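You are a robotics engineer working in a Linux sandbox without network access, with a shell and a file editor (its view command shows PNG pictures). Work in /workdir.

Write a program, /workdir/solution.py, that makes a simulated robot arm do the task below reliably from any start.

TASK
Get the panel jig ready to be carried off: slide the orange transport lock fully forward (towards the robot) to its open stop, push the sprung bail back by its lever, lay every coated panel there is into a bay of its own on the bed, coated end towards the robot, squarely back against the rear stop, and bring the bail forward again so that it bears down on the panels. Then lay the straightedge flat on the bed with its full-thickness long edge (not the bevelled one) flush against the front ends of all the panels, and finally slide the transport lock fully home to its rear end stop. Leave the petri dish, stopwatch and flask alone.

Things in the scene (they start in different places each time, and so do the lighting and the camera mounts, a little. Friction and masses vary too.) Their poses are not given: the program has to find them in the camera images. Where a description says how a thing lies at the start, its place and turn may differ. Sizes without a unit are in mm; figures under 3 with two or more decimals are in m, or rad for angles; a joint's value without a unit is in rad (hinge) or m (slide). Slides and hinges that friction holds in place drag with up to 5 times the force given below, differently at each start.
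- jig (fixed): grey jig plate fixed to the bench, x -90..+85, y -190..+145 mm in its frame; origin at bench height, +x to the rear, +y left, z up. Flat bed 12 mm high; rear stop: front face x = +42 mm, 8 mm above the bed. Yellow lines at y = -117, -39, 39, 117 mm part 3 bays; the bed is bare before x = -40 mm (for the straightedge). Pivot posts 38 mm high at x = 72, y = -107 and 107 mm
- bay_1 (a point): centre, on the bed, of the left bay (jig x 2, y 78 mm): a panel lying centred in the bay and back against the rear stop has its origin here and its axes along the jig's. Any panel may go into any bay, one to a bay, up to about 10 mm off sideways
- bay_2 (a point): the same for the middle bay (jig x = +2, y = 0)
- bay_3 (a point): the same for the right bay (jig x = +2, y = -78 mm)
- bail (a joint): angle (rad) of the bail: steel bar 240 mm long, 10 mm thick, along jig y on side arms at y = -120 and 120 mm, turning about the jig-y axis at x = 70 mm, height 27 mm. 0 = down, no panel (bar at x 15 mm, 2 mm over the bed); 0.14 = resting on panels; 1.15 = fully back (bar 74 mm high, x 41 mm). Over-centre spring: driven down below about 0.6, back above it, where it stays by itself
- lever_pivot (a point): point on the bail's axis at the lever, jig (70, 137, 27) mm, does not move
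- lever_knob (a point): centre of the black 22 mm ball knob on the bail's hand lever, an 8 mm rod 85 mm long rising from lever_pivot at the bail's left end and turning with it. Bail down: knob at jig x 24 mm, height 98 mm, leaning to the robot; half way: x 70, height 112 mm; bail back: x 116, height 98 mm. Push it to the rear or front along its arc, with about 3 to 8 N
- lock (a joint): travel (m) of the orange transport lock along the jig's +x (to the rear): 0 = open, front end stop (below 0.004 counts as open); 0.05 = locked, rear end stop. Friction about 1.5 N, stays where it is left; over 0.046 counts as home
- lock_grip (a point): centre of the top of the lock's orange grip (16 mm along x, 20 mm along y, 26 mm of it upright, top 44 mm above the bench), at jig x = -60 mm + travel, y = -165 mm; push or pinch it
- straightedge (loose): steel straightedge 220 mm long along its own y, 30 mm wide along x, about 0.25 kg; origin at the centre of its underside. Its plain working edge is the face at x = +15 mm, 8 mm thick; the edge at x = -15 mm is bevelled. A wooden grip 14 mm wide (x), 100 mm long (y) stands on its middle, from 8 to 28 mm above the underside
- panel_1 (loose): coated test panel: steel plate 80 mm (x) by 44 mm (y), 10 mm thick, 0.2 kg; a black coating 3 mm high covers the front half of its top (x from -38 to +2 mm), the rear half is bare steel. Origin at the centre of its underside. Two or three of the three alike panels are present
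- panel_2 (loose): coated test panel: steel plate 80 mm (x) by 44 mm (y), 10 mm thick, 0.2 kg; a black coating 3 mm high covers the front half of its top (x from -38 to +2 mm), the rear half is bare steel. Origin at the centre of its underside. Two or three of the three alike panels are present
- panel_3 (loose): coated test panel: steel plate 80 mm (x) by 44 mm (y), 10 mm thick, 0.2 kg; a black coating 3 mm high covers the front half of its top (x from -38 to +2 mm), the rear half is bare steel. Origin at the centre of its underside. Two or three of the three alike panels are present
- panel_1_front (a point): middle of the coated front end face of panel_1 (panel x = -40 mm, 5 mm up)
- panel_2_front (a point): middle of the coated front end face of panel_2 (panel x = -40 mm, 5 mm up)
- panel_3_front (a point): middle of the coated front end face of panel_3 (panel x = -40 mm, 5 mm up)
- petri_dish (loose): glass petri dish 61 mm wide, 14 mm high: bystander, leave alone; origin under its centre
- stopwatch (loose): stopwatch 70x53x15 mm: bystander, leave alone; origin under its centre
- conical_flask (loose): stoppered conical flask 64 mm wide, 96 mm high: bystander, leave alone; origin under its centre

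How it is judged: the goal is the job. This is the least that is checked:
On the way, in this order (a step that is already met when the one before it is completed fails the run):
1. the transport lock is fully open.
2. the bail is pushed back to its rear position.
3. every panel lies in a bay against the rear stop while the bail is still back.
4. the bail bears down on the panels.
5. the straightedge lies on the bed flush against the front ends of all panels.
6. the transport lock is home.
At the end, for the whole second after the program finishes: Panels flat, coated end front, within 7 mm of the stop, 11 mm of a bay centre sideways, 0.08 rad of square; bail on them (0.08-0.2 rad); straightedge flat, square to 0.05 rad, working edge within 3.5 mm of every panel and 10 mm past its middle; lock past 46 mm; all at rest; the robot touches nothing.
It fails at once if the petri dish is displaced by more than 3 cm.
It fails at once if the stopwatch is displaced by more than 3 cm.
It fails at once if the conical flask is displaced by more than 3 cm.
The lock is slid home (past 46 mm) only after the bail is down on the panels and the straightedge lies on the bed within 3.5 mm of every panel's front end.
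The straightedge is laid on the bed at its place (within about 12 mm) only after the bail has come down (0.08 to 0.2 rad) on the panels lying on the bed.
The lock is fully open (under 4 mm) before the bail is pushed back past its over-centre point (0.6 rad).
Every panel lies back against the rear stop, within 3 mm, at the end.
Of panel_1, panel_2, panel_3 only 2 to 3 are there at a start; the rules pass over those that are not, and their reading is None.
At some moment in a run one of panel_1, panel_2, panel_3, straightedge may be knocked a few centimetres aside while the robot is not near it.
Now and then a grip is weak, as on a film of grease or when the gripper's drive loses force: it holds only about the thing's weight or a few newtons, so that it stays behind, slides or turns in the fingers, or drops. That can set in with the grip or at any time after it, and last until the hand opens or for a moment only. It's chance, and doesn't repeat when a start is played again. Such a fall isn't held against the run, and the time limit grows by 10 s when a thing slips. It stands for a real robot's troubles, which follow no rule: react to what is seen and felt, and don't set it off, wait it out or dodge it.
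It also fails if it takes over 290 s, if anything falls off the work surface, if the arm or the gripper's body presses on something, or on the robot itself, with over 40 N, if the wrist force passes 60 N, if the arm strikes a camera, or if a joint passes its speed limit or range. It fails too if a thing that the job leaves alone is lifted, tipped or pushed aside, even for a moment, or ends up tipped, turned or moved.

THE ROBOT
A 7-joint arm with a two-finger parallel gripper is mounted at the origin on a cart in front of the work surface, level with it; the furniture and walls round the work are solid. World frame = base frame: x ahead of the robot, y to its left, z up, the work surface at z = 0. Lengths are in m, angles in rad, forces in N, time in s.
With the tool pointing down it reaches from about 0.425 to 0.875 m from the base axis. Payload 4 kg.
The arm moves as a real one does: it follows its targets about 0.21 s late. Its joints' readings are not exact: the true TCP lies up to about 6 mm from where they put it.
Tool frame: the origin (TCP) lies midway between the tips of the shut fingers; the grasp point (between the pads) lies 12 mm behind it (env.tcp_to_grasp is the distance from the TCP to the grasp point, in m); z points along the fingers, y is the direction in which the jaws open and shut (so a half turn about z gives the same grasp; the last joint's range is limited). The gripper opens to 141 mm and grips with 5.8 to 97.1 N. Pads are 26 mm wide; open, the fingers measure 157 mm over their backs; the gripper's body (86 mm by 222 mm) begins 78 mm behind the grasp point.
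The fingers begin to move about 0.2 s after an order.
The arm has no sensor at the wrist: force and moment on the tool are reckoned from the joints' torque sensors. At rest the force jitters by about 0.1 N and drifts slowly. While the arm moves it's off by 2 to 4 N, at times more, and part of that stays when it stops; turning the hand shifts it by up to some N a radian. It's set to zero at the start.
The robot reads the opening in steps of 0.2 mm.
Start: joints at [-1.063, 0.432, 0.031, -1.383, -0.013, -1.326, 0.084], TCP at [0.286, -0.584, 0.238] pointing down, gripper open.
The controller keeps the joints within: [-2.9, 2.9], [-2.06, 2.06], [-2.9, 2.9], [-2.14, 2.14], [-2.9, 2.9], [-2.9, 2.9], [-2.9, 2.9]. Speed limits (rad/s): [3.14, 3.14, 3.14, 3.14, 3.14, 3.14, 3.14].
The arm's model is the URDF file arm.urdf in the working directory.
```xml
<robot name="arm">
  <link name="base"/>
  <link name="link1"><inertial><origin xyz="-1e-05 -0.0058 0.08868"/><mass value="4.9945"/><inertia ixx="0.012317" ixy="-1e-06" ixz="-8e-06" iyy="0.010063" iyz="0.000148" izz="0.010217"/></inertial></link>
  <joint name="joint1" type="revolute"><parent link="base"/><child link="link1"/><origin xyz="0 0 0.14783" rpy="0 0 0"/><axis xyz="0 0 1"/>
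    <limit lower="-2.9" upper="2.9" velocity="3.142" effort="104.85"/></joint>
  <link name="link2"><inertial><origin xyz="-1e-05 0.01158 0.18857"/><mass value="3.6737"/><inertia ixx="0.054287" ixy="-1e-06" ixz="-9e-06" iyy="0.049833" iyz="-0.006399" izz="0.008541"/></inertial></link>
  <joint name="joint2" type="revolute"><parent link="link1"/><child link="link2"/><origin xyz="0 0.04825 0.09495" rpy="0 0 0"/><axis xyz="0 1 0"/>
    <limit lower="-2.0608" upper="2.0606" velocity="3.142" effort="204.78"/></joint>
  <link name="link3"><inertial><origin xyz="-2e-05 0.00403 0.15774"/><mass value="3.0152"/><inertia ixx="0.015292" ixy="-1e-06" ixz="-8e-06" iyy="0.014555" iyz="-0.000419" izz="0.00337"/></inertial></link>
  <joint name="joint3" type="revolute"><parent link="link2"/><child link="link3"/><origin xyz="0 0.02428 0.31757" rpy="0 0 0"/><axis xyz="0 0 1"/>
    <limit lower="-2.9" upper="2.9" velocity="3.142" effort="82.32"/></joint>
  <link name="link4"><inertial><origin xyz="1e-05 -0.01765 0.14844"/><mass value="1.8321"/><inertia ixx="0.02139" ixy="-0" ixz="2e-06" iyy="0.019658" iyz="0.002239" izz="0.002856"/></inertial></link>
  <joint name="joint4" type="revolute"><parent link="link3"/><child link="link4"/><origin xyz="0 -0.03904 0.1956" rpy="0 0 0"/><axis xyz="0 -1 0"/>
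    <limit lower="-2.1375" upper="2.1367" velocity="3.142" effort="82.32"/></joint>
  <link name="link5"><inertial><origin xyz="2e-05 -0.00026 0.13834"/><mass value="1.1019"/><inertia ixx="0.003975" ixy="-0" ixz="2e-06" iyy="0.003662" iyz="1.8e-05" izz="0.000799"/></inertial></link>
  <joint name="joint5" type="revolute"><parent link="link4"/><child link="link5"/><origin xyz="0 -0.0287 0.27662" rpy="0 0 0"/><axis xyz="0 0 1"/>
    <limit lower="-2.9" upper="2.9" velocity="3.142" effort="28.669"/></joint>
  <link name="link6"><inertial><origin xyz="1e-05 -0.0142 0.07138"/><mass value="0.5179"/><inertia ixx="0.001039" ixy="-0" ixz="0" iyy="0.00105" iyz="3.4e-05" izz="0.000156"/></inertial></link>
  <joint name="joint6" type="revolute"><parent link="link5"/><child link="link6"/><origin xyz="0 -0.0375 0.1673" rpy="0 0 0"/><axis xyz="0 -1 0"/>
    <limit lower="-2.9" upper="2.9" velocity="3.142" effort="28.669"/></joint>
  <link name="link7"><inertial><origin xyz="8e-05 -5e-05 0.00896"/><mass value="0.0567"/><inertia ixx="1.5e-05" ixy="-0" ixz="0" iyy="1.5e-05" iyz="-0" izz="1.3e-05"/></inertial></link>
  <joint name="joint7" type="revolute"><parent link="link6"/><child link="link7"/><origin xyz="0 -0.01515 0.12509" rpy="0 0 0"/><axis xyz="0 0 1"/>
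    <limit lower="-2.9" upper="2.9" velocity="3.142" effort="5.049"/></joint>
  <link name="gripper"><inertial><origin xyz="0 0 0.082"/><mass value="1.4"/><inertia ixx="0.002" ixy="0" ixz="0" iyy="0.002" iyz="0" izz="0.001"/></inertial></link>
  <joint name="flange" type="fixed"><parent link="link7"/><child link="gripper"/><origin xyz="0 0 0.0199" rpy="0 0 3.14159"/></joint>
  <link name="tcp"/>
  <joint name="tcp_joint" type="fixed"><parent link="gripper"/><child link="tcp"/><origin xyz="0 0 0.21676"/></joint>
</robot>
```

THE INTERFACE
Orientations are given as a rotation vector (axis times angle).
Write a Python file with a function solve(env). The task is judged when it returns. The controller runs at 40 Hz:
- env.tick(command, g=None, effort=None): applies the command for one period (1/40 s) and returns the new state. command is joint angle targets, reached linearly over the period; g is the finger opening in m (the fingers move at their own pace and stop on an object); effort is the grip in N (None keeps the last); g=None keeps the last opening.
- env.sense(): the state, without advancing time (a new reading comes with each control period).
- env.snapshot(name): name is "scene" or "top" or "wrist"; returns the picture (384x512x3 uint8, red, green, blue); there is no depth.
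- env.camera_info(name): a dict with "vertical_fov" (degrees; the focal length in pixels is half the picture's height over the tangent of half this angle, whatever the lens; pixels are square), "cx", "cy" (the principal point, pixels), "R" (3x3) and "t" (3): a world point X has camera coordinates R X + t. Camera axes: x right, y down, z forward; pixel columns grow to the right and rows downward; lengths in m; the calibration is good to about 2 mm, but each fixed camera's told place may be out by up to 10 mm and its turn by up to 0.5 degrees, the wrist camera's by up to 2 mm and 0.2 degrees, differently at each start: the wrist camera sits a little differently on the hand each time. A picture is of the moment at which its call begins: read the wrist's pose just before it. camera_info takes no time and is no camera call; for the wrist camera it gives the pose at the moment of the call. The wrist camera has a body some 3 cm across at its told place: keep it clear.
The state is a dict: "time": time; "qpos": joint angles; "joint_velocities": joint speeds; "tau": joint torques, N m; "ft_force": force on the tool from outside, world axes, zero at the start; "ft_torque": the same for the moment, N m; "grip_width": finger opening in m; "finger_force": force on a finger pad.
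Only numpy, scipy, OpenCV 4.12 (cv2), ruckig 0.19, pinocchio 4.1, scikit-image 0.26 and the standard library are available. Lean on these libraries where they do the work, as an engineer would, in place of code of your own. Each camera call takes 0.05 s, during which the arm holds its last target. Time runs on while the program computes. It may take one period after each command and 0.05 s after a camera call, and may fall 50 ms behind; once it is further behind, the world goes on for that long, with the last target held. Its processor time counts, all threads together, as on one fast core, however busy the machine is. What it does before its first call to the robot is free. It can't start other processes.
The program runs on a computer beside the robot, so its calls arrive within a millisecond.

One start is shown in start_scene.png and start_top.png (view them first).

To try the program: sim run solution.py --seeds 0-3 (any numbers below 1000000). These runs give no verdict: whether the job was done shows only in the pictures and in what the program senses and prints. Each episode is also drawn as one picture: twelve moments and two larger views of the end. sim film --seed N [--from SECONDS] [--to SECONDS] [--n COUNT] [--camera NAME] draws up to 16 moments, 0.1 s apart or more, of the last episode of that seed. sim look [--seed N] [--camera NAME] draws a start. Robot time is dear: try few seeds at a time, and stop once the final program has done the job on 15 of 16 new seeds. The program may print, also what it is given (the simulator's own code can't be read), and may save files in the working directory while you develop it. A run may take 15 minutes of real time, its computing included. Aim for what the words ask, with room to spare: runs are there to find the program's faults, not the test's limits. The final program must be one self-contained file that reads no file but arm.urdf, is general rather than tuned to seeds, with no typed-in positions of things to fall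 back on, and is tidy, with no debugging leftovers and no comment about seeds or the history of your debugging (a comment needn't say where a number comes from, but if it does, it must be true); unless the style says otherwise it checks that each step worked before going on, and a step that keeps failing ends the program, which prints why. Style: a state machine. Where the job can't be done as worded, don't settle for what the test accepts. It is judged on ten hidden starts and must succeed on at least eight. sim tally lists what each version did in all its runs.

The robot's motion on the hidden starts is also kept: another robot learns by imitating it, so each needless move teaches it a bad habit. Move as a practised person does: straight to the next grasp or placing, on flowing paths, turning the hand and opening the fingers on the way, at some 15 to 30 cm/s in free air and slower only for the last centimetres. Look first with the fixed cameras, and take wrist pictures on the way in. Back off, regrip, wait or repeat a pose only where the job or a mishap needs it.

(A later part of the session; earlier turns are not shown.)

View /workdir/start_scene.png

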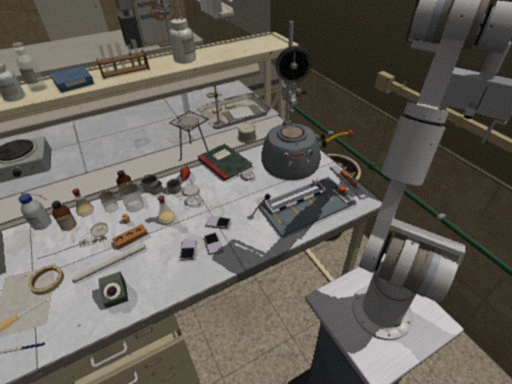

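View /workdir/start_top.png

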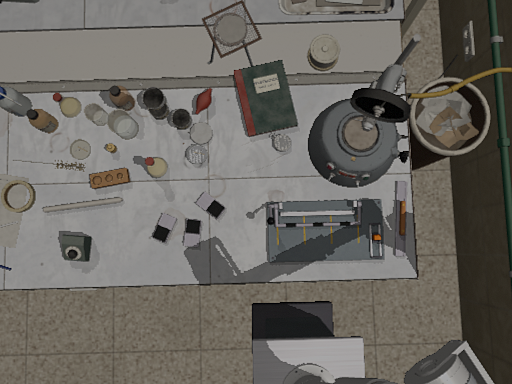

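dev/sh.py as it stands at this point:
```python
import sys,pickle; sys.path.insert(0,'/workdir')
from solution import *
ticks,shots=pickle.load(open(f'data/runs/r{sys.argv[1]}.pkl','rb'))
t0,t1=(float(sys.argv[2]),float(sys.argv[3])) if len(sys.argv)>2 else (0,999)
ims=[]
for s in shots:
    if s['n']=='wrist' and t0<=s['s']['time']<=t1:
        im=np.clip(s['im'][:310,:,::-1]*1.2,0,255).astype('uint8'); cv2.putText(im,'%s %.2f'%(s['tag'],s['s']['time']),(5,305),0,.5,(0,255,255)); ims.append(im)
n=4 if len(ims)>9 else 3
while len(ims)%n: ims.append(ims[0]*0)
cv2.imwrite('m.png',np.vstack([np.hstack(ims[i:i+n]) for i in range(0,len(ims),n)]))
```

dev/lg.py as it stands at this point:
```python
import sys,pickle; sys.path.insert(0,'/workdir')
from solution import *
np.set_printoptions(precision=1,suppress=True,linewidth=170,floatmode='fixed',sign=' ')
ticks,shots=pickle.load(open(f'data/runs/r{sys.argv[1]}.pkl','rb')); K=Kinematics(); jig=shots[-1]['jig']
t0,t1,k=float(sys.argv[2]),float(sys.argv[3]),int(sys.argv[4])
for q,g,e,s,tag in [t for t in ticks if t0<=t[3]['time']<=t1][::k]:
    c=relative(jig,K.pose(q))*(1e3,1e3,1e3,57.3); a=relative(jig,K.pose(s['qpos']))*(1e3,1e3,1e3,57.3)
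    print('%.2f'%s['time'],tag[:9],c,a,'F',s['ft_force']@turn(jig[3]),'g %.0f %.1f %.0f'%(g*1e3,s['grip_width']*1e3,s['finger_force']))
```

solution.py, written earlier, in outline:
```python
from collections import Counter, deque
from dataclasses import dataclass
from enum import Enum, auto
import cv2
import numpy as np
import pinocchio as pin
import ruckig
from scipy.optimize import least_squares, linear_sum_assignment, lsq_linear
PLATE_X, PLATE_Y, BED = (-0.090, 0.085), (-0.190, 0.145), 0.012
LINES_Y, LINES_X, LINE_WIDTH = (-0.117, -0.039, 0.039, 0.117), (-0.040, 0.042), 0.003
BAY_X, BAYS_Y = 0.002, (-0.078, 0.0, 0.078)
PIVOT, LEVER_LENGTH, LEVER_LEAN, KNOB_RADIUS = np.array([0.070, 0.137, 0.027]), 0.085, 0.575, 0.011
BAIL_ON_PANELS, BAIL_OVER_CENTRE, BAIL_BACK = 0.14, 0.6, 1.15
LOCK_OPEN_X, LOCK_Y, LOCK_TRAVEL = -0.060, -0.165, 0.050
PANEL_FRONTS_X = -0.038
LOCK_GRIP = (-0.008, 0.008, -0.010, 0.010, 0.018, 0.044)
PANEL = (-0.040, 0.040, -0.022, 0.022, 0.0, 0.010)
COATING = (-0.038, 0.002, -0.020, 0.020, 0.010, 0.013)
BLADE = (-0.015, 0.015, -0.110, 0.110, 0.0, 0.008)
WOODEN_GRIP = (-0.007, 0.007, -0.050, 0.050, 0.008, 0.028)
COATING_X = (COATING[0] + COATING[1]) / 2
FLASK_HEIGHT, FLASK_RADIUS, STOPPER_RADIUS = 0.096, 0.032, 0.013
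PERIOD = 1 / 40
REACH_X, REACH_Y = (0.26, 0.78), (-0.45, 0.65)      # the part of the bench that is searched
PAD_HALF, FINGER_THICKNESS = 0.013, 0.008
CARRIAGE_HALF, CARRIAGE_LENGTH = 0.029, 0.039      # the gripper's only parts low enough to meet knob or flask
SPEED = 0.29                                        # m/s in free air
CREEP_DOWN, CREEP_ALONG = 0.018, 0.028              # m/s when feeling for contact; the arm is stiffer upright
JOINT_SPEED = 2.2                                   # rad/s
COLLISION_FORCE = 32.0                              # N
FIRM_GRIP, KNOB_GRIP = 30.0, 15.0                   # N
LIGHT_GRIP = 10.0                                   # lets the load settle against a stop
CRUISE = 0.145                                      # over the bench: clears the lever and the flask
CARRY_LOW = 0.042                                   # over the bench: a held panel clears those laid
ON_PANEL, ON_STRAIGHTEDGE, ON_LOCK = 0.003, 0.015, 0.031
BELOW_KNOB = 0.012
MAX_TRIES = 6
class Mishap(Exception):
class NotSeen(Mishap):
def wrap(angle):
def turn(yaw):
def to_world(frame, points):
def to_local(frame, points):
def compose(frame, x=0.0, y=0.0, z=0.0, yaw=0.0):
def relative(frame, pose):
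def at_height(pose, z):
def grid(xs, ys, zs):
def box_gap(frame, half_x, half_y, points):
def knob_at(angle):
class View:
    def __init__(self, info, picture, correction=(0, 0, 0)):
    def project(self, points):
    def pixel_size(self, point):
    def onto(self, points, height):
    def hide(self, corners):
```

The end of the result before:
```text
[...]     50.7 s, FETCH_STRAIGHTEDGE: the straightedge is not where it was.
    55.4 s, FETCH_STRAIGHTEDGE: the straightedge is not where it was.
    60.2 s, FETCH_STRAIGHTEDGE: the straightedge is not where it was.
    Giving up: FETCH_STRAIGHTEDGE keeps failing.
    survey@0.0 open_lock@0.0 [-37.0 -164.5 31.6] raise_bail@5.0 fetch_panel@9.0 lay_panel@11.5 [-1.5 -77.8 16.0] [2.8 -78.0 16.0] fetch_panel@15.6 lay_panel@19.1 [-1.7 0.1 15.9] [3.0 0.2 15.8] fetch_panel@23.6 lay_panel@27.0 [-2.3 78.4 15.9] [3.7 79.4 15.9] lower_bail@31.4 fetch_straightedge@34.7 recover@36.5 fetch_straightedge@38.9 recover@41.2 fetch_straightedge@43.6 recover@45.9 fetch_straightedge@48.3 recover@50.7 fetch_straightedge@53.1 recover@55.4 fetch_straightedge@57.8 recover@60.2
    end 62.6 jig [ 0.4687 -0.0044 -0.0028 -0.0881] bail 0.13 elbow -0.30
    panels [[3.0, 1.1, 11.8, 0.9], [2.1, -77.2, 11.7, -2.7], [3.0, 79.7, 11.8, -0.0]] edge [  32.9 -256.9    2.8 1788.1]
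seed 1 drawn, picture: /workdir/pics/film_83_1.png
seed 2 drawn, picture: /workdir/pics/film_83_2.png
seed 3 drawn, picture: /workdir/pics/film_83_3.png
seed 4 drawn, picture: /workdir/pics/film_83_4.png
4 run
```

```bash
cd /workdir; python dev/sh.py 1 15 56; cp m.png m1.png; python dev/sh.py 2 0 10; cp m.png m2.png; python dev/sh.py 4 34 46; python -c "
import cv2,numpy as np
cv2.imwrite('m2.png',np.vstack([cv2.imread('m2.png'),cv2.imread('m.png')]))"; python dev/lg.py 2 3 5.5 4
```

View /workdir/m1.png

View /workdir/m2.png

```text
3.01 open_lock [   4.8 -164.3   77.8    0.0] [  -4.1 -160.6  125.3    0.2] F [-0.0  1.3 -0.0] g 0 0.4 0
3.11 open_lock [   4.8 -164.3   57.8    0.0] [   2.3 -162.0  102.0    0.2] F [ 1.2  0.9  0.1] g 0 0.4 0
3.21 open_lock [   4.8 -164.3   43.1    0.0] [   4.4 -162.5   79.7    0.3] F [ 0.3  1.0 -0.2] g 0 0.4 0
3.31 open_lock [   4.8 -164.3   35.3    0.0] [   4.9 -162.9   60.8    0.2] F [ 0.5  0.8  0.1] g 0 0.4 0
3.41 open_lock [   4.8 -164.3   31.3    0.0] [   4.9 -163.3   47.1    0.2] F [ 1.1  1.6 -0.2] g 0 0.4 0
3.51 open_lock [   4.6 -164.3   30.6    0.0] [   4.9 -163.8   38.5    0.1] F [ 0.9  0.7  0.0] g 0 0.4 0
3.61 open_lock [   1.0 -164.3   30.6    0.0] [   4.8 -164.4   34.0    0.1] F [ 1.1  0.8  0.7] g 0 0.4 0
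3.71 open_lock [  -6.7 -164.3   30.6    0.0] [   3.4 -164.7   32.0    0.0] F [ 1.2  0.6  1.6] g 0 0.4 0
3.81 open_lock [ -14.7 -164.3   30.6    0.0] [  -1.9 -164.3   29.1   -0.0] F [ 0.5  1.4  0.8] g 0 0.4 0
3.91 open_lock [ -22.7 -164.3   30.6    0.0] [  -4.8 -164.0   29.3    0.4] F [ 7.1 -1.2 -3.4] g 0 0.4 3
4.01 open_lock [ -30.5 -164.3   30.6    0.0] [ -12.3 -164.0   29.4    0.4] F [ 6.7 -0.1 -3.5] g 0 0.4 3
4.11 open_lock [ -34.8 -164.3   30.6    0.0] [ -19.9 -164.0   29.4    0.5] F [ 6.9 -0.3 -3.6] g 0 0.4 3
4.21 open_lock [ -37.3 -164.3   30.6    0.0] [ -26.4 -164.0   29.4    0.4] F [ 5.7  0.1 -3.5] g 0 0.4 3
4.31 open_lock [ -40.1 -164.3   30.6    0.0] [ -30.8 -163.9   29.4    0.5] F [ 6.6 -0.1 -3.8] g 0 0.4 3
4.41 open_lock [ -42.9 -164.4   30.6    0.0] [ -34.2 -163.9   29.4    0.5] F [ 7.5  0.1 -3.6] g 0 0.4 3
4.51 open_lock [ -45.7 -164.4   30.6    0.0] [ -37.2 -163.9   29.4    0.5] F [ 7.1  0.6 -3.7] g 0 0.4 3
4.61 open_lock [ -48.5 -164.4   30.6    0.0] [ -40.1 -163.9   29.5    0.5] F [ 7.3  0.5 -3.6] g 0 0.4 3
4.71 open_lock [ -51.3 -164.4   30.6    0.0] [ -42.9 -163.9   29.5    0.5] F [ 7.4  0.2 -3.7] g 0 0.4 3
4.81 open_lock [ -54.0 -164.4   30.6    0.0] [ -45.7 -163.9   29.5    0.5] F [ 7.7  0.5 -4.3] g 0 0.4 3
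4.91 open_lock [ -54.9 -164.4   30.6    0.0] [ -47.5 -163.9   29.6    0.4] F [10.4  0.3 -6.8] g 0 0.4 4
5.01 open_lock [ -54.9 -164.4   30.6    0.0] [ -47.6 -163.9   29.7    0.4] F [ 13.8   0.4 -10.8] g 0 0.4 6
5.11 open_lock [ -54.9 -164.4   30.6    0.0] [ -47.6 -163.9   29.8    0.4] F [ 15.1   0.3 -12.1] g 0 0.4 7
5.21 open_lock [ -54.9 -164.4   30.6    0.0] [ -47.6 -163.9   29.8    0.4] F [ 15.5   0.3 -12.5] g 0 0.4 7
5.31 open_lock [ -53.8 -164.4   30.6    0.0] [ -47.6 -163.9   29.8    0.4] F [ 15.7   0.3 -12.7] g 0 0.4 7
5.41 recover [ -50.6 -164.4   30.6    0.0] [ -47.6 -163.9   29.8    0.4] F [ 15.7   0.3 -12.6] g 0 0.4 7
```

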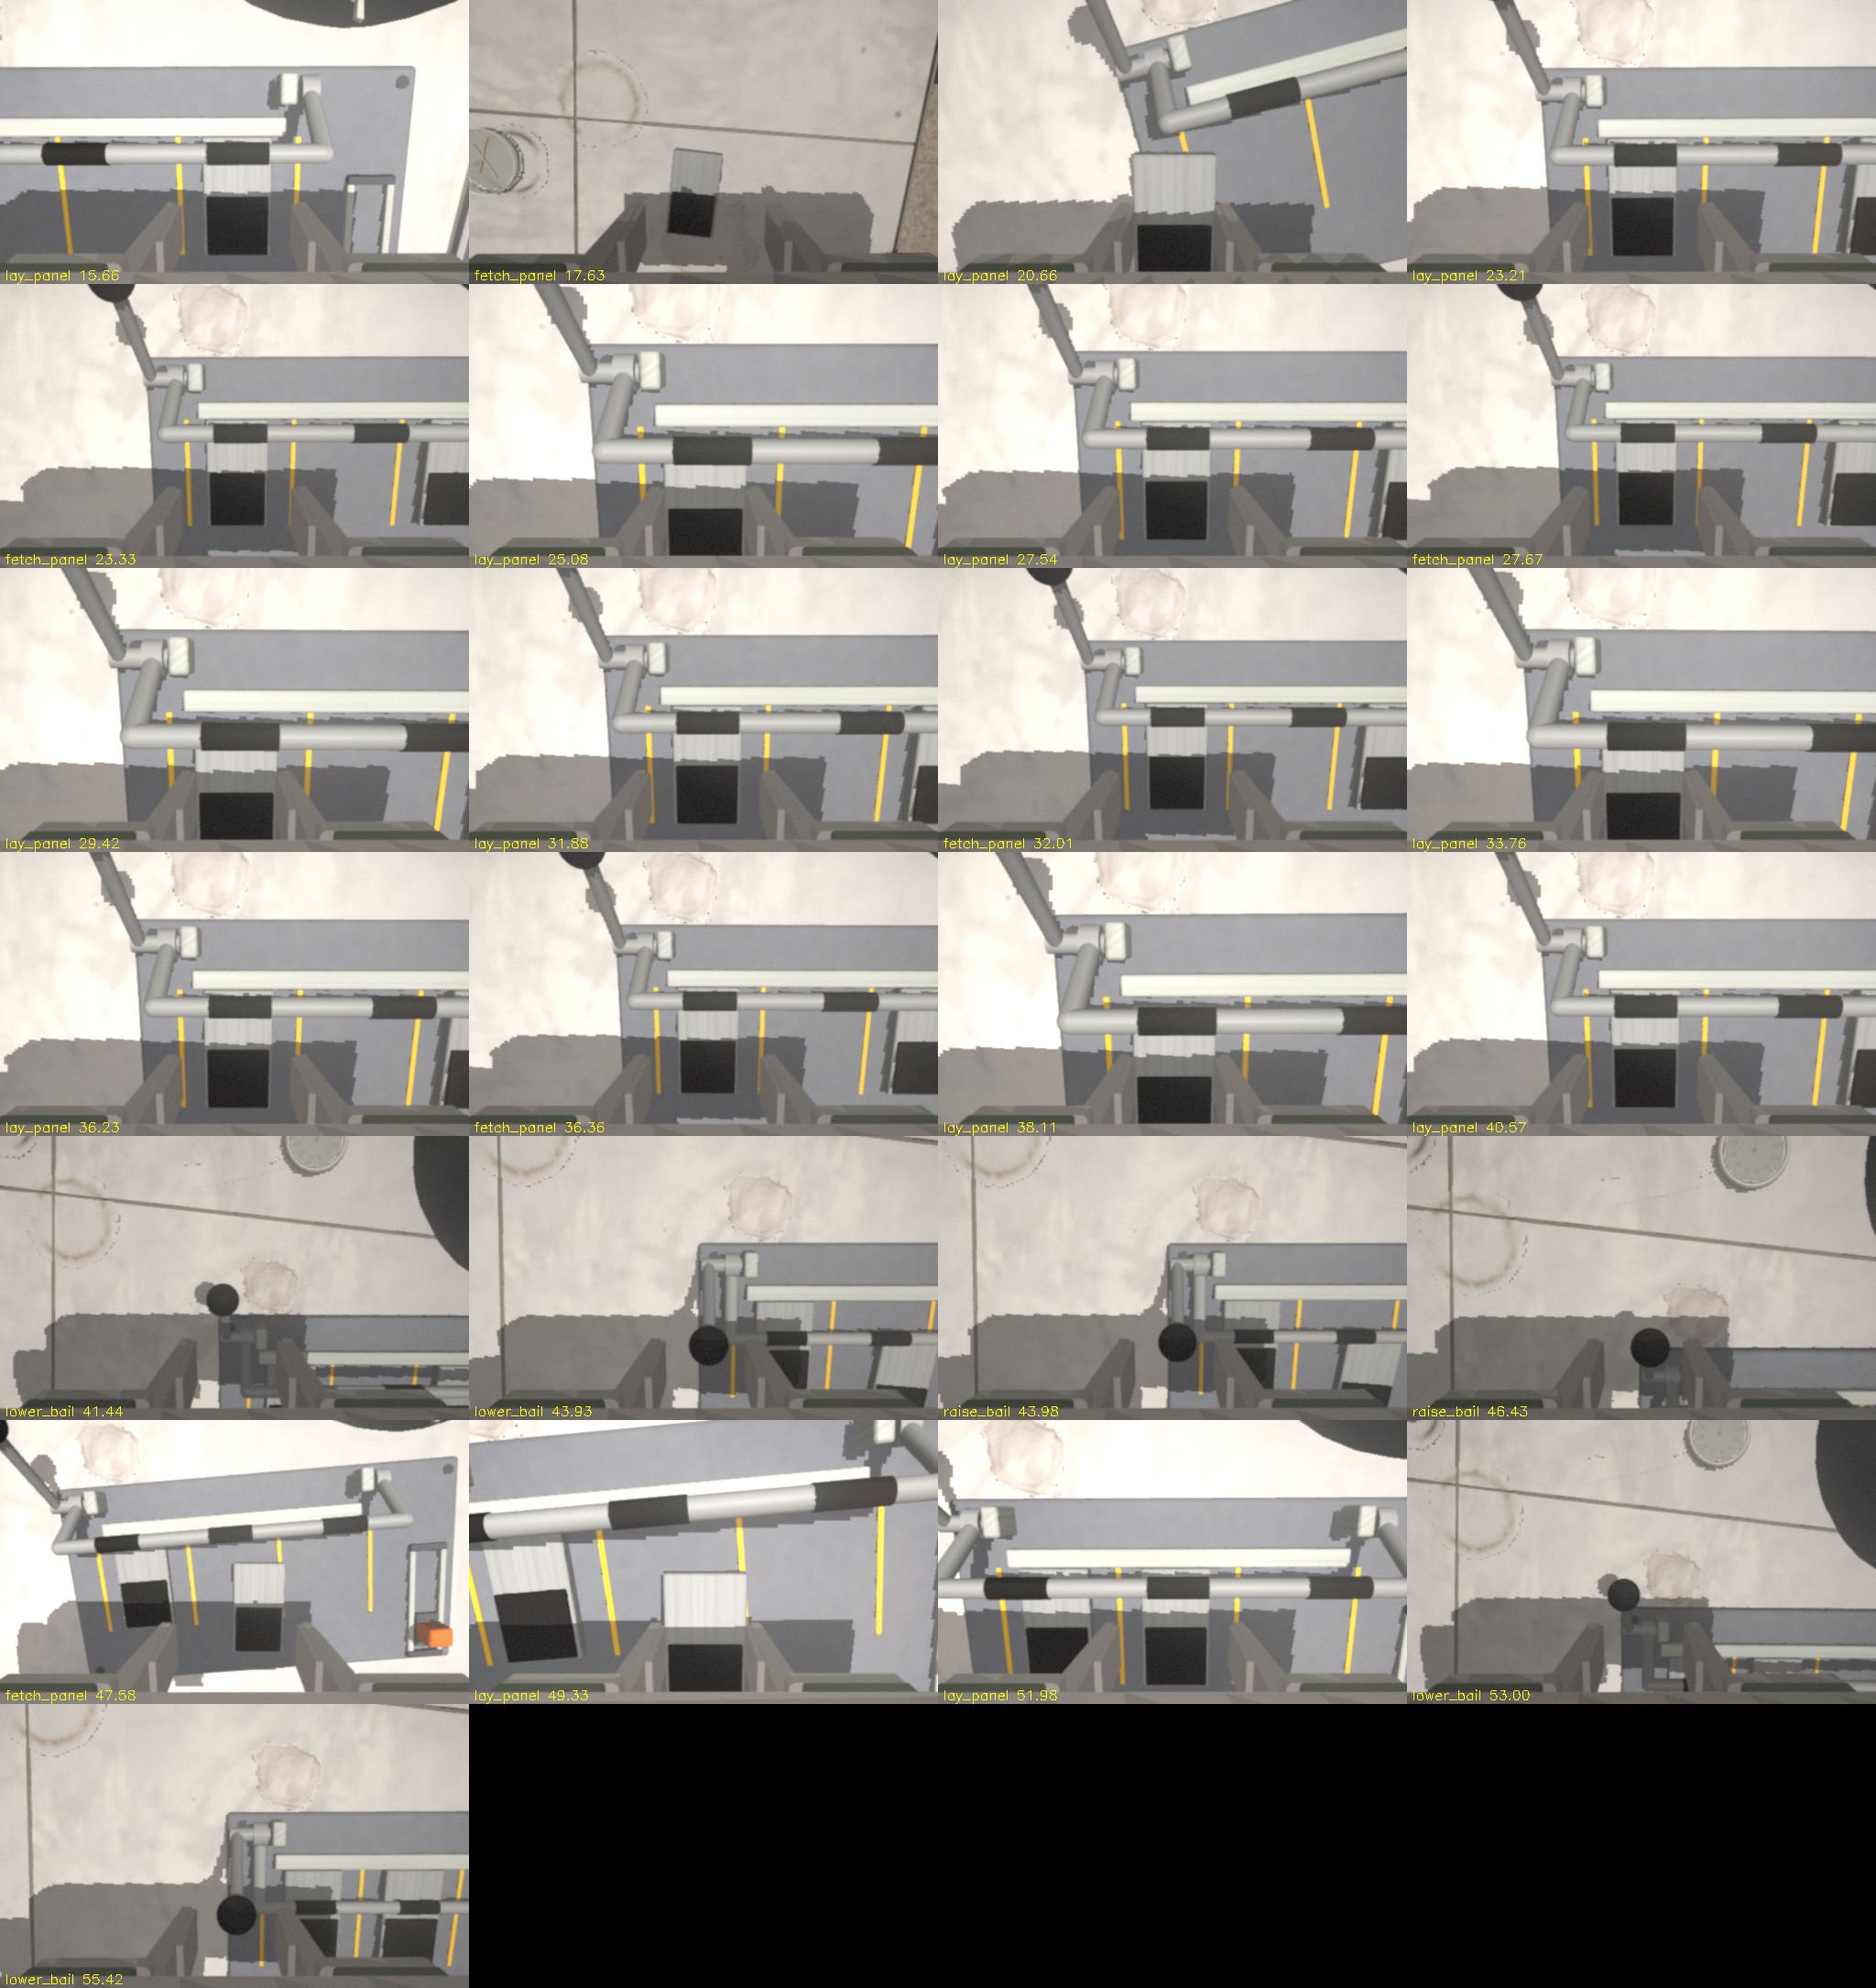

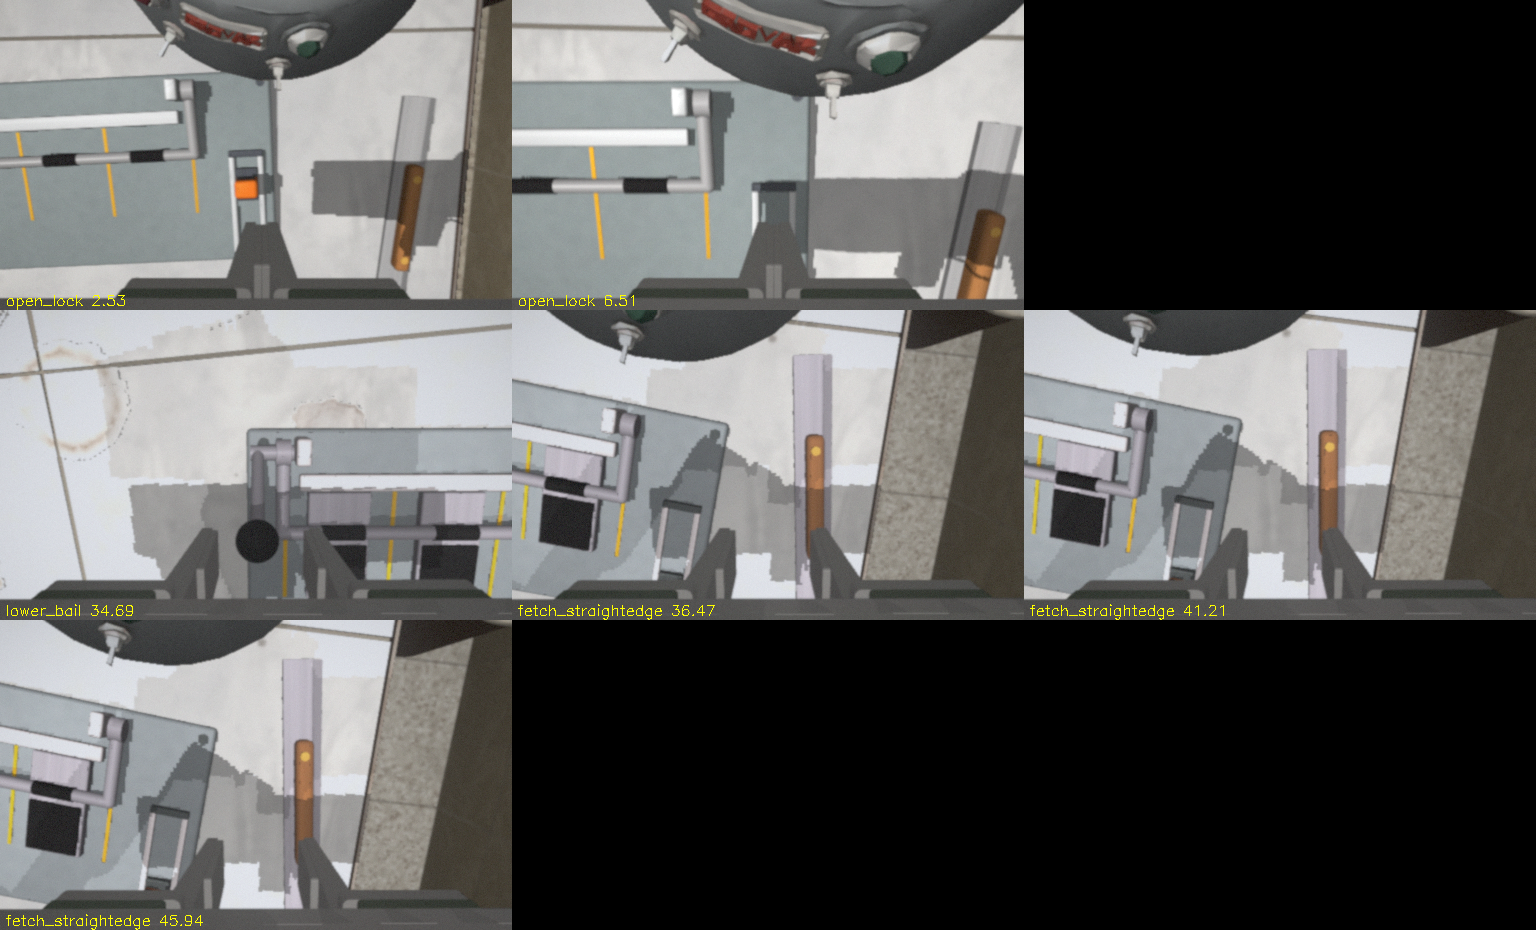

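```bash
cd /workdir; python dev/lg.py 1 48.2 51.4 4; cat > dev/t4.py <<'E'
import sys,pickle,glob; sys.path.insert(0,'/workdir')
from solution import *
np.set_printoptions(precision=4,suppress=True,linewidth=170)
im=np.full((1200,1500,3),255,np.uint8); k=0
for r in (0,1,2,3,4):
    ticks,shots=pickle.load(open(f'data/runs/r{r}.pkl','rb'))
    w=[s for s in shots if s['n']=='wrist']
    for s in (w[0],w[1]):
        v=View(s['c'],s['im']); j,sh=refine_jig(v,s['jig'],.022,.01); j2,_=refine_jig(v,j,.02,.01); print(r,s['jig'],j,j2,sh); j=j2
        xs=np.arange(-.1,.1,.0002)
        ys=[y for y in np.arange(-.1,.1,.004)]
        for z,c,rng in ((.012,(0,0,0),abs(xs-.047)>.015),(.02,(0,0,255),abs(xs-.047)<=.015)):
            g=np.nanmedian(v.sample(v.grey,to_world(j,grid(xs,ys,[z])).reshape(len(xs),-1,3)),axis=1)
            for x,y in zip(xs[rng],g[rng]):
                if np.isfinite(y): cv2.circle(im,(int(750+x*7000),int(130+k*115-y*.5)),1,c)
        ye=np.nanmean(v.sample(v.yellow,to_world(j,grid(xs,LINES_Y,[.012])).reshape(len(xs),-1,3)),axis=1)
        for x,y in zip(xs,ye):
            if np.isfinite(y): cv2.circle(im,(int(750+x*7000),int(120+k*115-y*100)),1,(0,180,0))
        k+=1
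for x in (-90,-40,42,52,54,85): cv2.line(im,(750+x*7,0),(750+x*7,1200),(255,0,0))
cv2.imwrite('m.png',im)
E
python -W ignore dev/t4.py
```

View /workdir/m.png

```text
48.21 fetch_pan [-28.9 -18.5  26.3  -4.9] [-27.9 -17.3  60.2  -4.7] F [ 4.3  5.4  0.2] g 66 66.1 0
48.31 fetch_pan [-28.9 -18.5  18.6  -4.9] [-28.2 -17.3  43.1  -4.7] F [ 3.2  5.8  0.2] g 66 66.1 0
48.41 fetch_pan [-28.9 -18.5  15.3  -4.9] [-28.4 -17.5  30.4  -4.7] F [ 3.8  5.7  0.5] g 66 66.1 0
48.51 fetch_pan [-28.9 -18.5  15.1  -4.9] [-28.6 -17.7  22.2  -4.8] F [ 3.7  5.8 -0.1] g 0 66.1 0
48.61 fetch_pan [-28.9 -18.5  15.1  -4.9] [-28.7 -18.2  18.2  -4.8] F [ 3.2  5.6  0.2] g 0 66.1 0
48.71 fetch_pan [-28.9 -18.5  15.1  -4.9] [-28.7 -18.4  16.5  -4.9] F [ 3.3  5.7  0.4] g 0 60.2 0
48.81 fetch_pan [-28.9 -18.5  15.1  -4.9] [-28.7 -18.5  15.7  -4.9] F [ 3.2  5.7  0.5] g 0 47.1 0
48.91 lay_panel [-28.9 -18.5  15.1  -4.9] [-28.6 -18.7  15.6  -4.9] F [ 3.3  6.0  4.1] g 0 43.6 30
49.01 lay_panel [-28.9 -18.5  17.3  -4.9] [-28.6 -18.7  15.6  -4.9] F [ 3.1  6.0  5.4] g 0 43.6 30
49.11 lay_panel [-28.9 -18.5  26.0  -4.9] [-28.6 -18.7  15.6  -4.9] F [ 3.5  6.3  4.9] g 0 43.6 30
49.21 lay_panel [-27.4 -16.9  36.3  -4.4] [-29.4 -19.3  17.9  -5.0] F [ 4.2  5.7 -1.8] g 0 43.6 30
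49.31 lay_panel [-21.9 -10.9  41.6  -2.5] [-32.9 -18.2  25.0  -4.8] F [ 0.7  6.1 -0.7] g 0 43.6 30
49.46 lay_panel [-15.5  -4.4  42.1  -0.5] [-25.1 -13.5  36.1  -3.4] F [ 3.1  4.8 -1.9] g 0 43.6 30
49.56 lay_panel [-9.2 -1.5 41.9  0.2] [-19.3  -9.4  39.6  -2.0] F [ 3.5  5.1 -2.3] g 0 43.6 30
49.66 lay_panel [-5.5 -1.0 38.2  0.2] [-14.7  -4.6  42.4  -0.8] F [ 2.6  5.7 -0.3] g 0 43.6 30
49.76 lay_panel [-5.2 -0.9 29.2  0.2] [-9.4 -0.3 41.6  0.2] F [ 3.4  5.9 -0.4] g 0 43.6 30
49.86 lay_panel [-5.2 -0.9 21.1  0.2] [-5.9 -0.5 36.6  0.4] F [ 3.5  4.5 -0.1] g 0 43.6 30
49.96 lay_panel [-5.2 -0.9 18.0  0.2] [-5.2 -0.4 29.4  0.4] F [ 2.4  5.2 -1.4] g 0 43.8 10
50.06 lay_panel [-5.2 -0.9 16.2  0.2] [-3.6 -0.6 24.0  0.4] F [ 2.4  5.4 -0.5] g 0 43.8 10
50.16 lay_panel [-5.2 -0.9 22.2  0.2] [-2.9 -0.9 21.0  0.3] F [  2.4   5.7  15.4] g 0 39.2 15
50.26 lay_panel [-3.5 -0.9 22.2  0.2] [-2.8 -0.9 20.8  0.3] F [  2.2   5.7  22.5] g 0 39.6 17
50.36 lay_panel [-0.7 -0.9 22.2  0.2] [-2.8 -0.9 20.9  0.3] F [  2.2   4.9  15.1] g 0 39.6 15
50.46 lay_panel [ 2.1 -0.9 22.2  0.2] [-2.8 -0.9 21.2  0.1] F [ 2.1  5.3  4.3] g 0 39.2 12
50.56 lay_panel [ 4.9 -0.9 22.2  0.2] [-2.1 -1.0 21.4  0.1] F [ 1.7  5.4  1.3] g 0 39.2 11
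50.66 lay_panel [ 7.7 -0.9 22.2  0.2] [ 0.8 -1.3 21.7  0.2] F [ 2.3  5.0 -0.2] g 0 39.0 10
50.76 lay_panel [10.5 -0.8 22.2  0.2] [ 3.1 -1.4 21.8  0.2] F [ 0.2  4.7  0.2] g 0 39.0 10
50.86 lay_panel [11.8 -0.8 22.2  0.2] [ 5.6 -1.4 21.8  0.1] F [ 0.1  5.7  0.9] g 0 38.8 10
50.96 lay_panel [11.8 -0.8 22.2  0.2] [ 8.5 -1.4 22.0  0.1] F [-0.2  5.8  1.4] g 0 38.5 10
51.06 lay_panel [11.8 -0.8 22.2  0.2] [ 8.8 -1.5 21.9  0.0] F [-2.5  6.6  3.4] g 0 38.5 10
51.27 lay_panel [ 8.8 -0.9 22.2  0.2] [ 8.8 -1.5 21.9  0.0] F [-3.0  6.6  3.6] g 60 38.5 10
51.38 lay_panel [ 8.8 -0.9 22.2  0.2] [12.8 -2.5 22.1  0.1] F [ 4.8  6.0  1.5] g 60 46.2 0
0 [ 0.4877  0.0276  0.     -0.0974] [ 0.4778  0.0231 -0.0009 -0.0923] [ 0.4778  0.0231 -0.0009 -0.093 ] 0.5340909090909091
0 [ 0.4778  0.0231 -0.0009 -0.0923] [ 0.4803  0.0214 -0.0011 -0.0912] [ 0.4804  0.0214 -0.001  -0.0911] 0.6136363636363636
1 [ 0.4529 -0.0194  0.      0.1125] [ 0.4536 -0.034  -0.0015  0.1076] [ 0.4536 -0.034  -0.0015  0.1078] 0.6136363636363636
1 [ 0.4536 -0.034  -0.0015  0.1076] [ 0.4561 -0.0353 -0.0012  0.1072] [ 0.4561 -0.0353 -0.0012  0.1074] 0.6136363636363636
2 [0.5055 0.0482 0.     0.0266] [ 0.5056  0.0422 -0.0033  0.0242] [ 0.4932  0.0419 -0.0033  0.0259] 0.4772727272727273
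2 [ 0.5056  0.0422 -0.0033  0.0242] [ 0.4941  0.0413 -0.0029  0.024 ] [ 0.4941  0.0413 -0.0029  0.024 ] 0.38636363636363635
3 [ 0.4353 -0.0248  0.      0.0892] [ 0.4312 -0.0184 -0.0005  0.089 ] [ 0.4312 -0.0184 -0.0005  0.0889] 0.5568181818181818
3 [ 0.4312 -0.0184 -0.0005  0.089 ] [ 0.4336 -0.0198 -0.0006  0.0909] [ 0.4336 -0.0198 -0.0006  0.091 ] 0.6136363636363636
4 [ 0.4629  0.0042  0.     -0.0952] [ 0.4664 -0.0027 -0.0038 -0.0902] [ 0.4664 -0.0027 -0.0038 -0.0903] 0.6136363636363636
4 [ 0.4664 -0.0027 -0.0038 -0.0902] [ 0.4695 -0.0046 -0.0026 -0.0892] [ 0.4695 -0.0046 -0.0026 -0.0891] 0.6136363636363636
```

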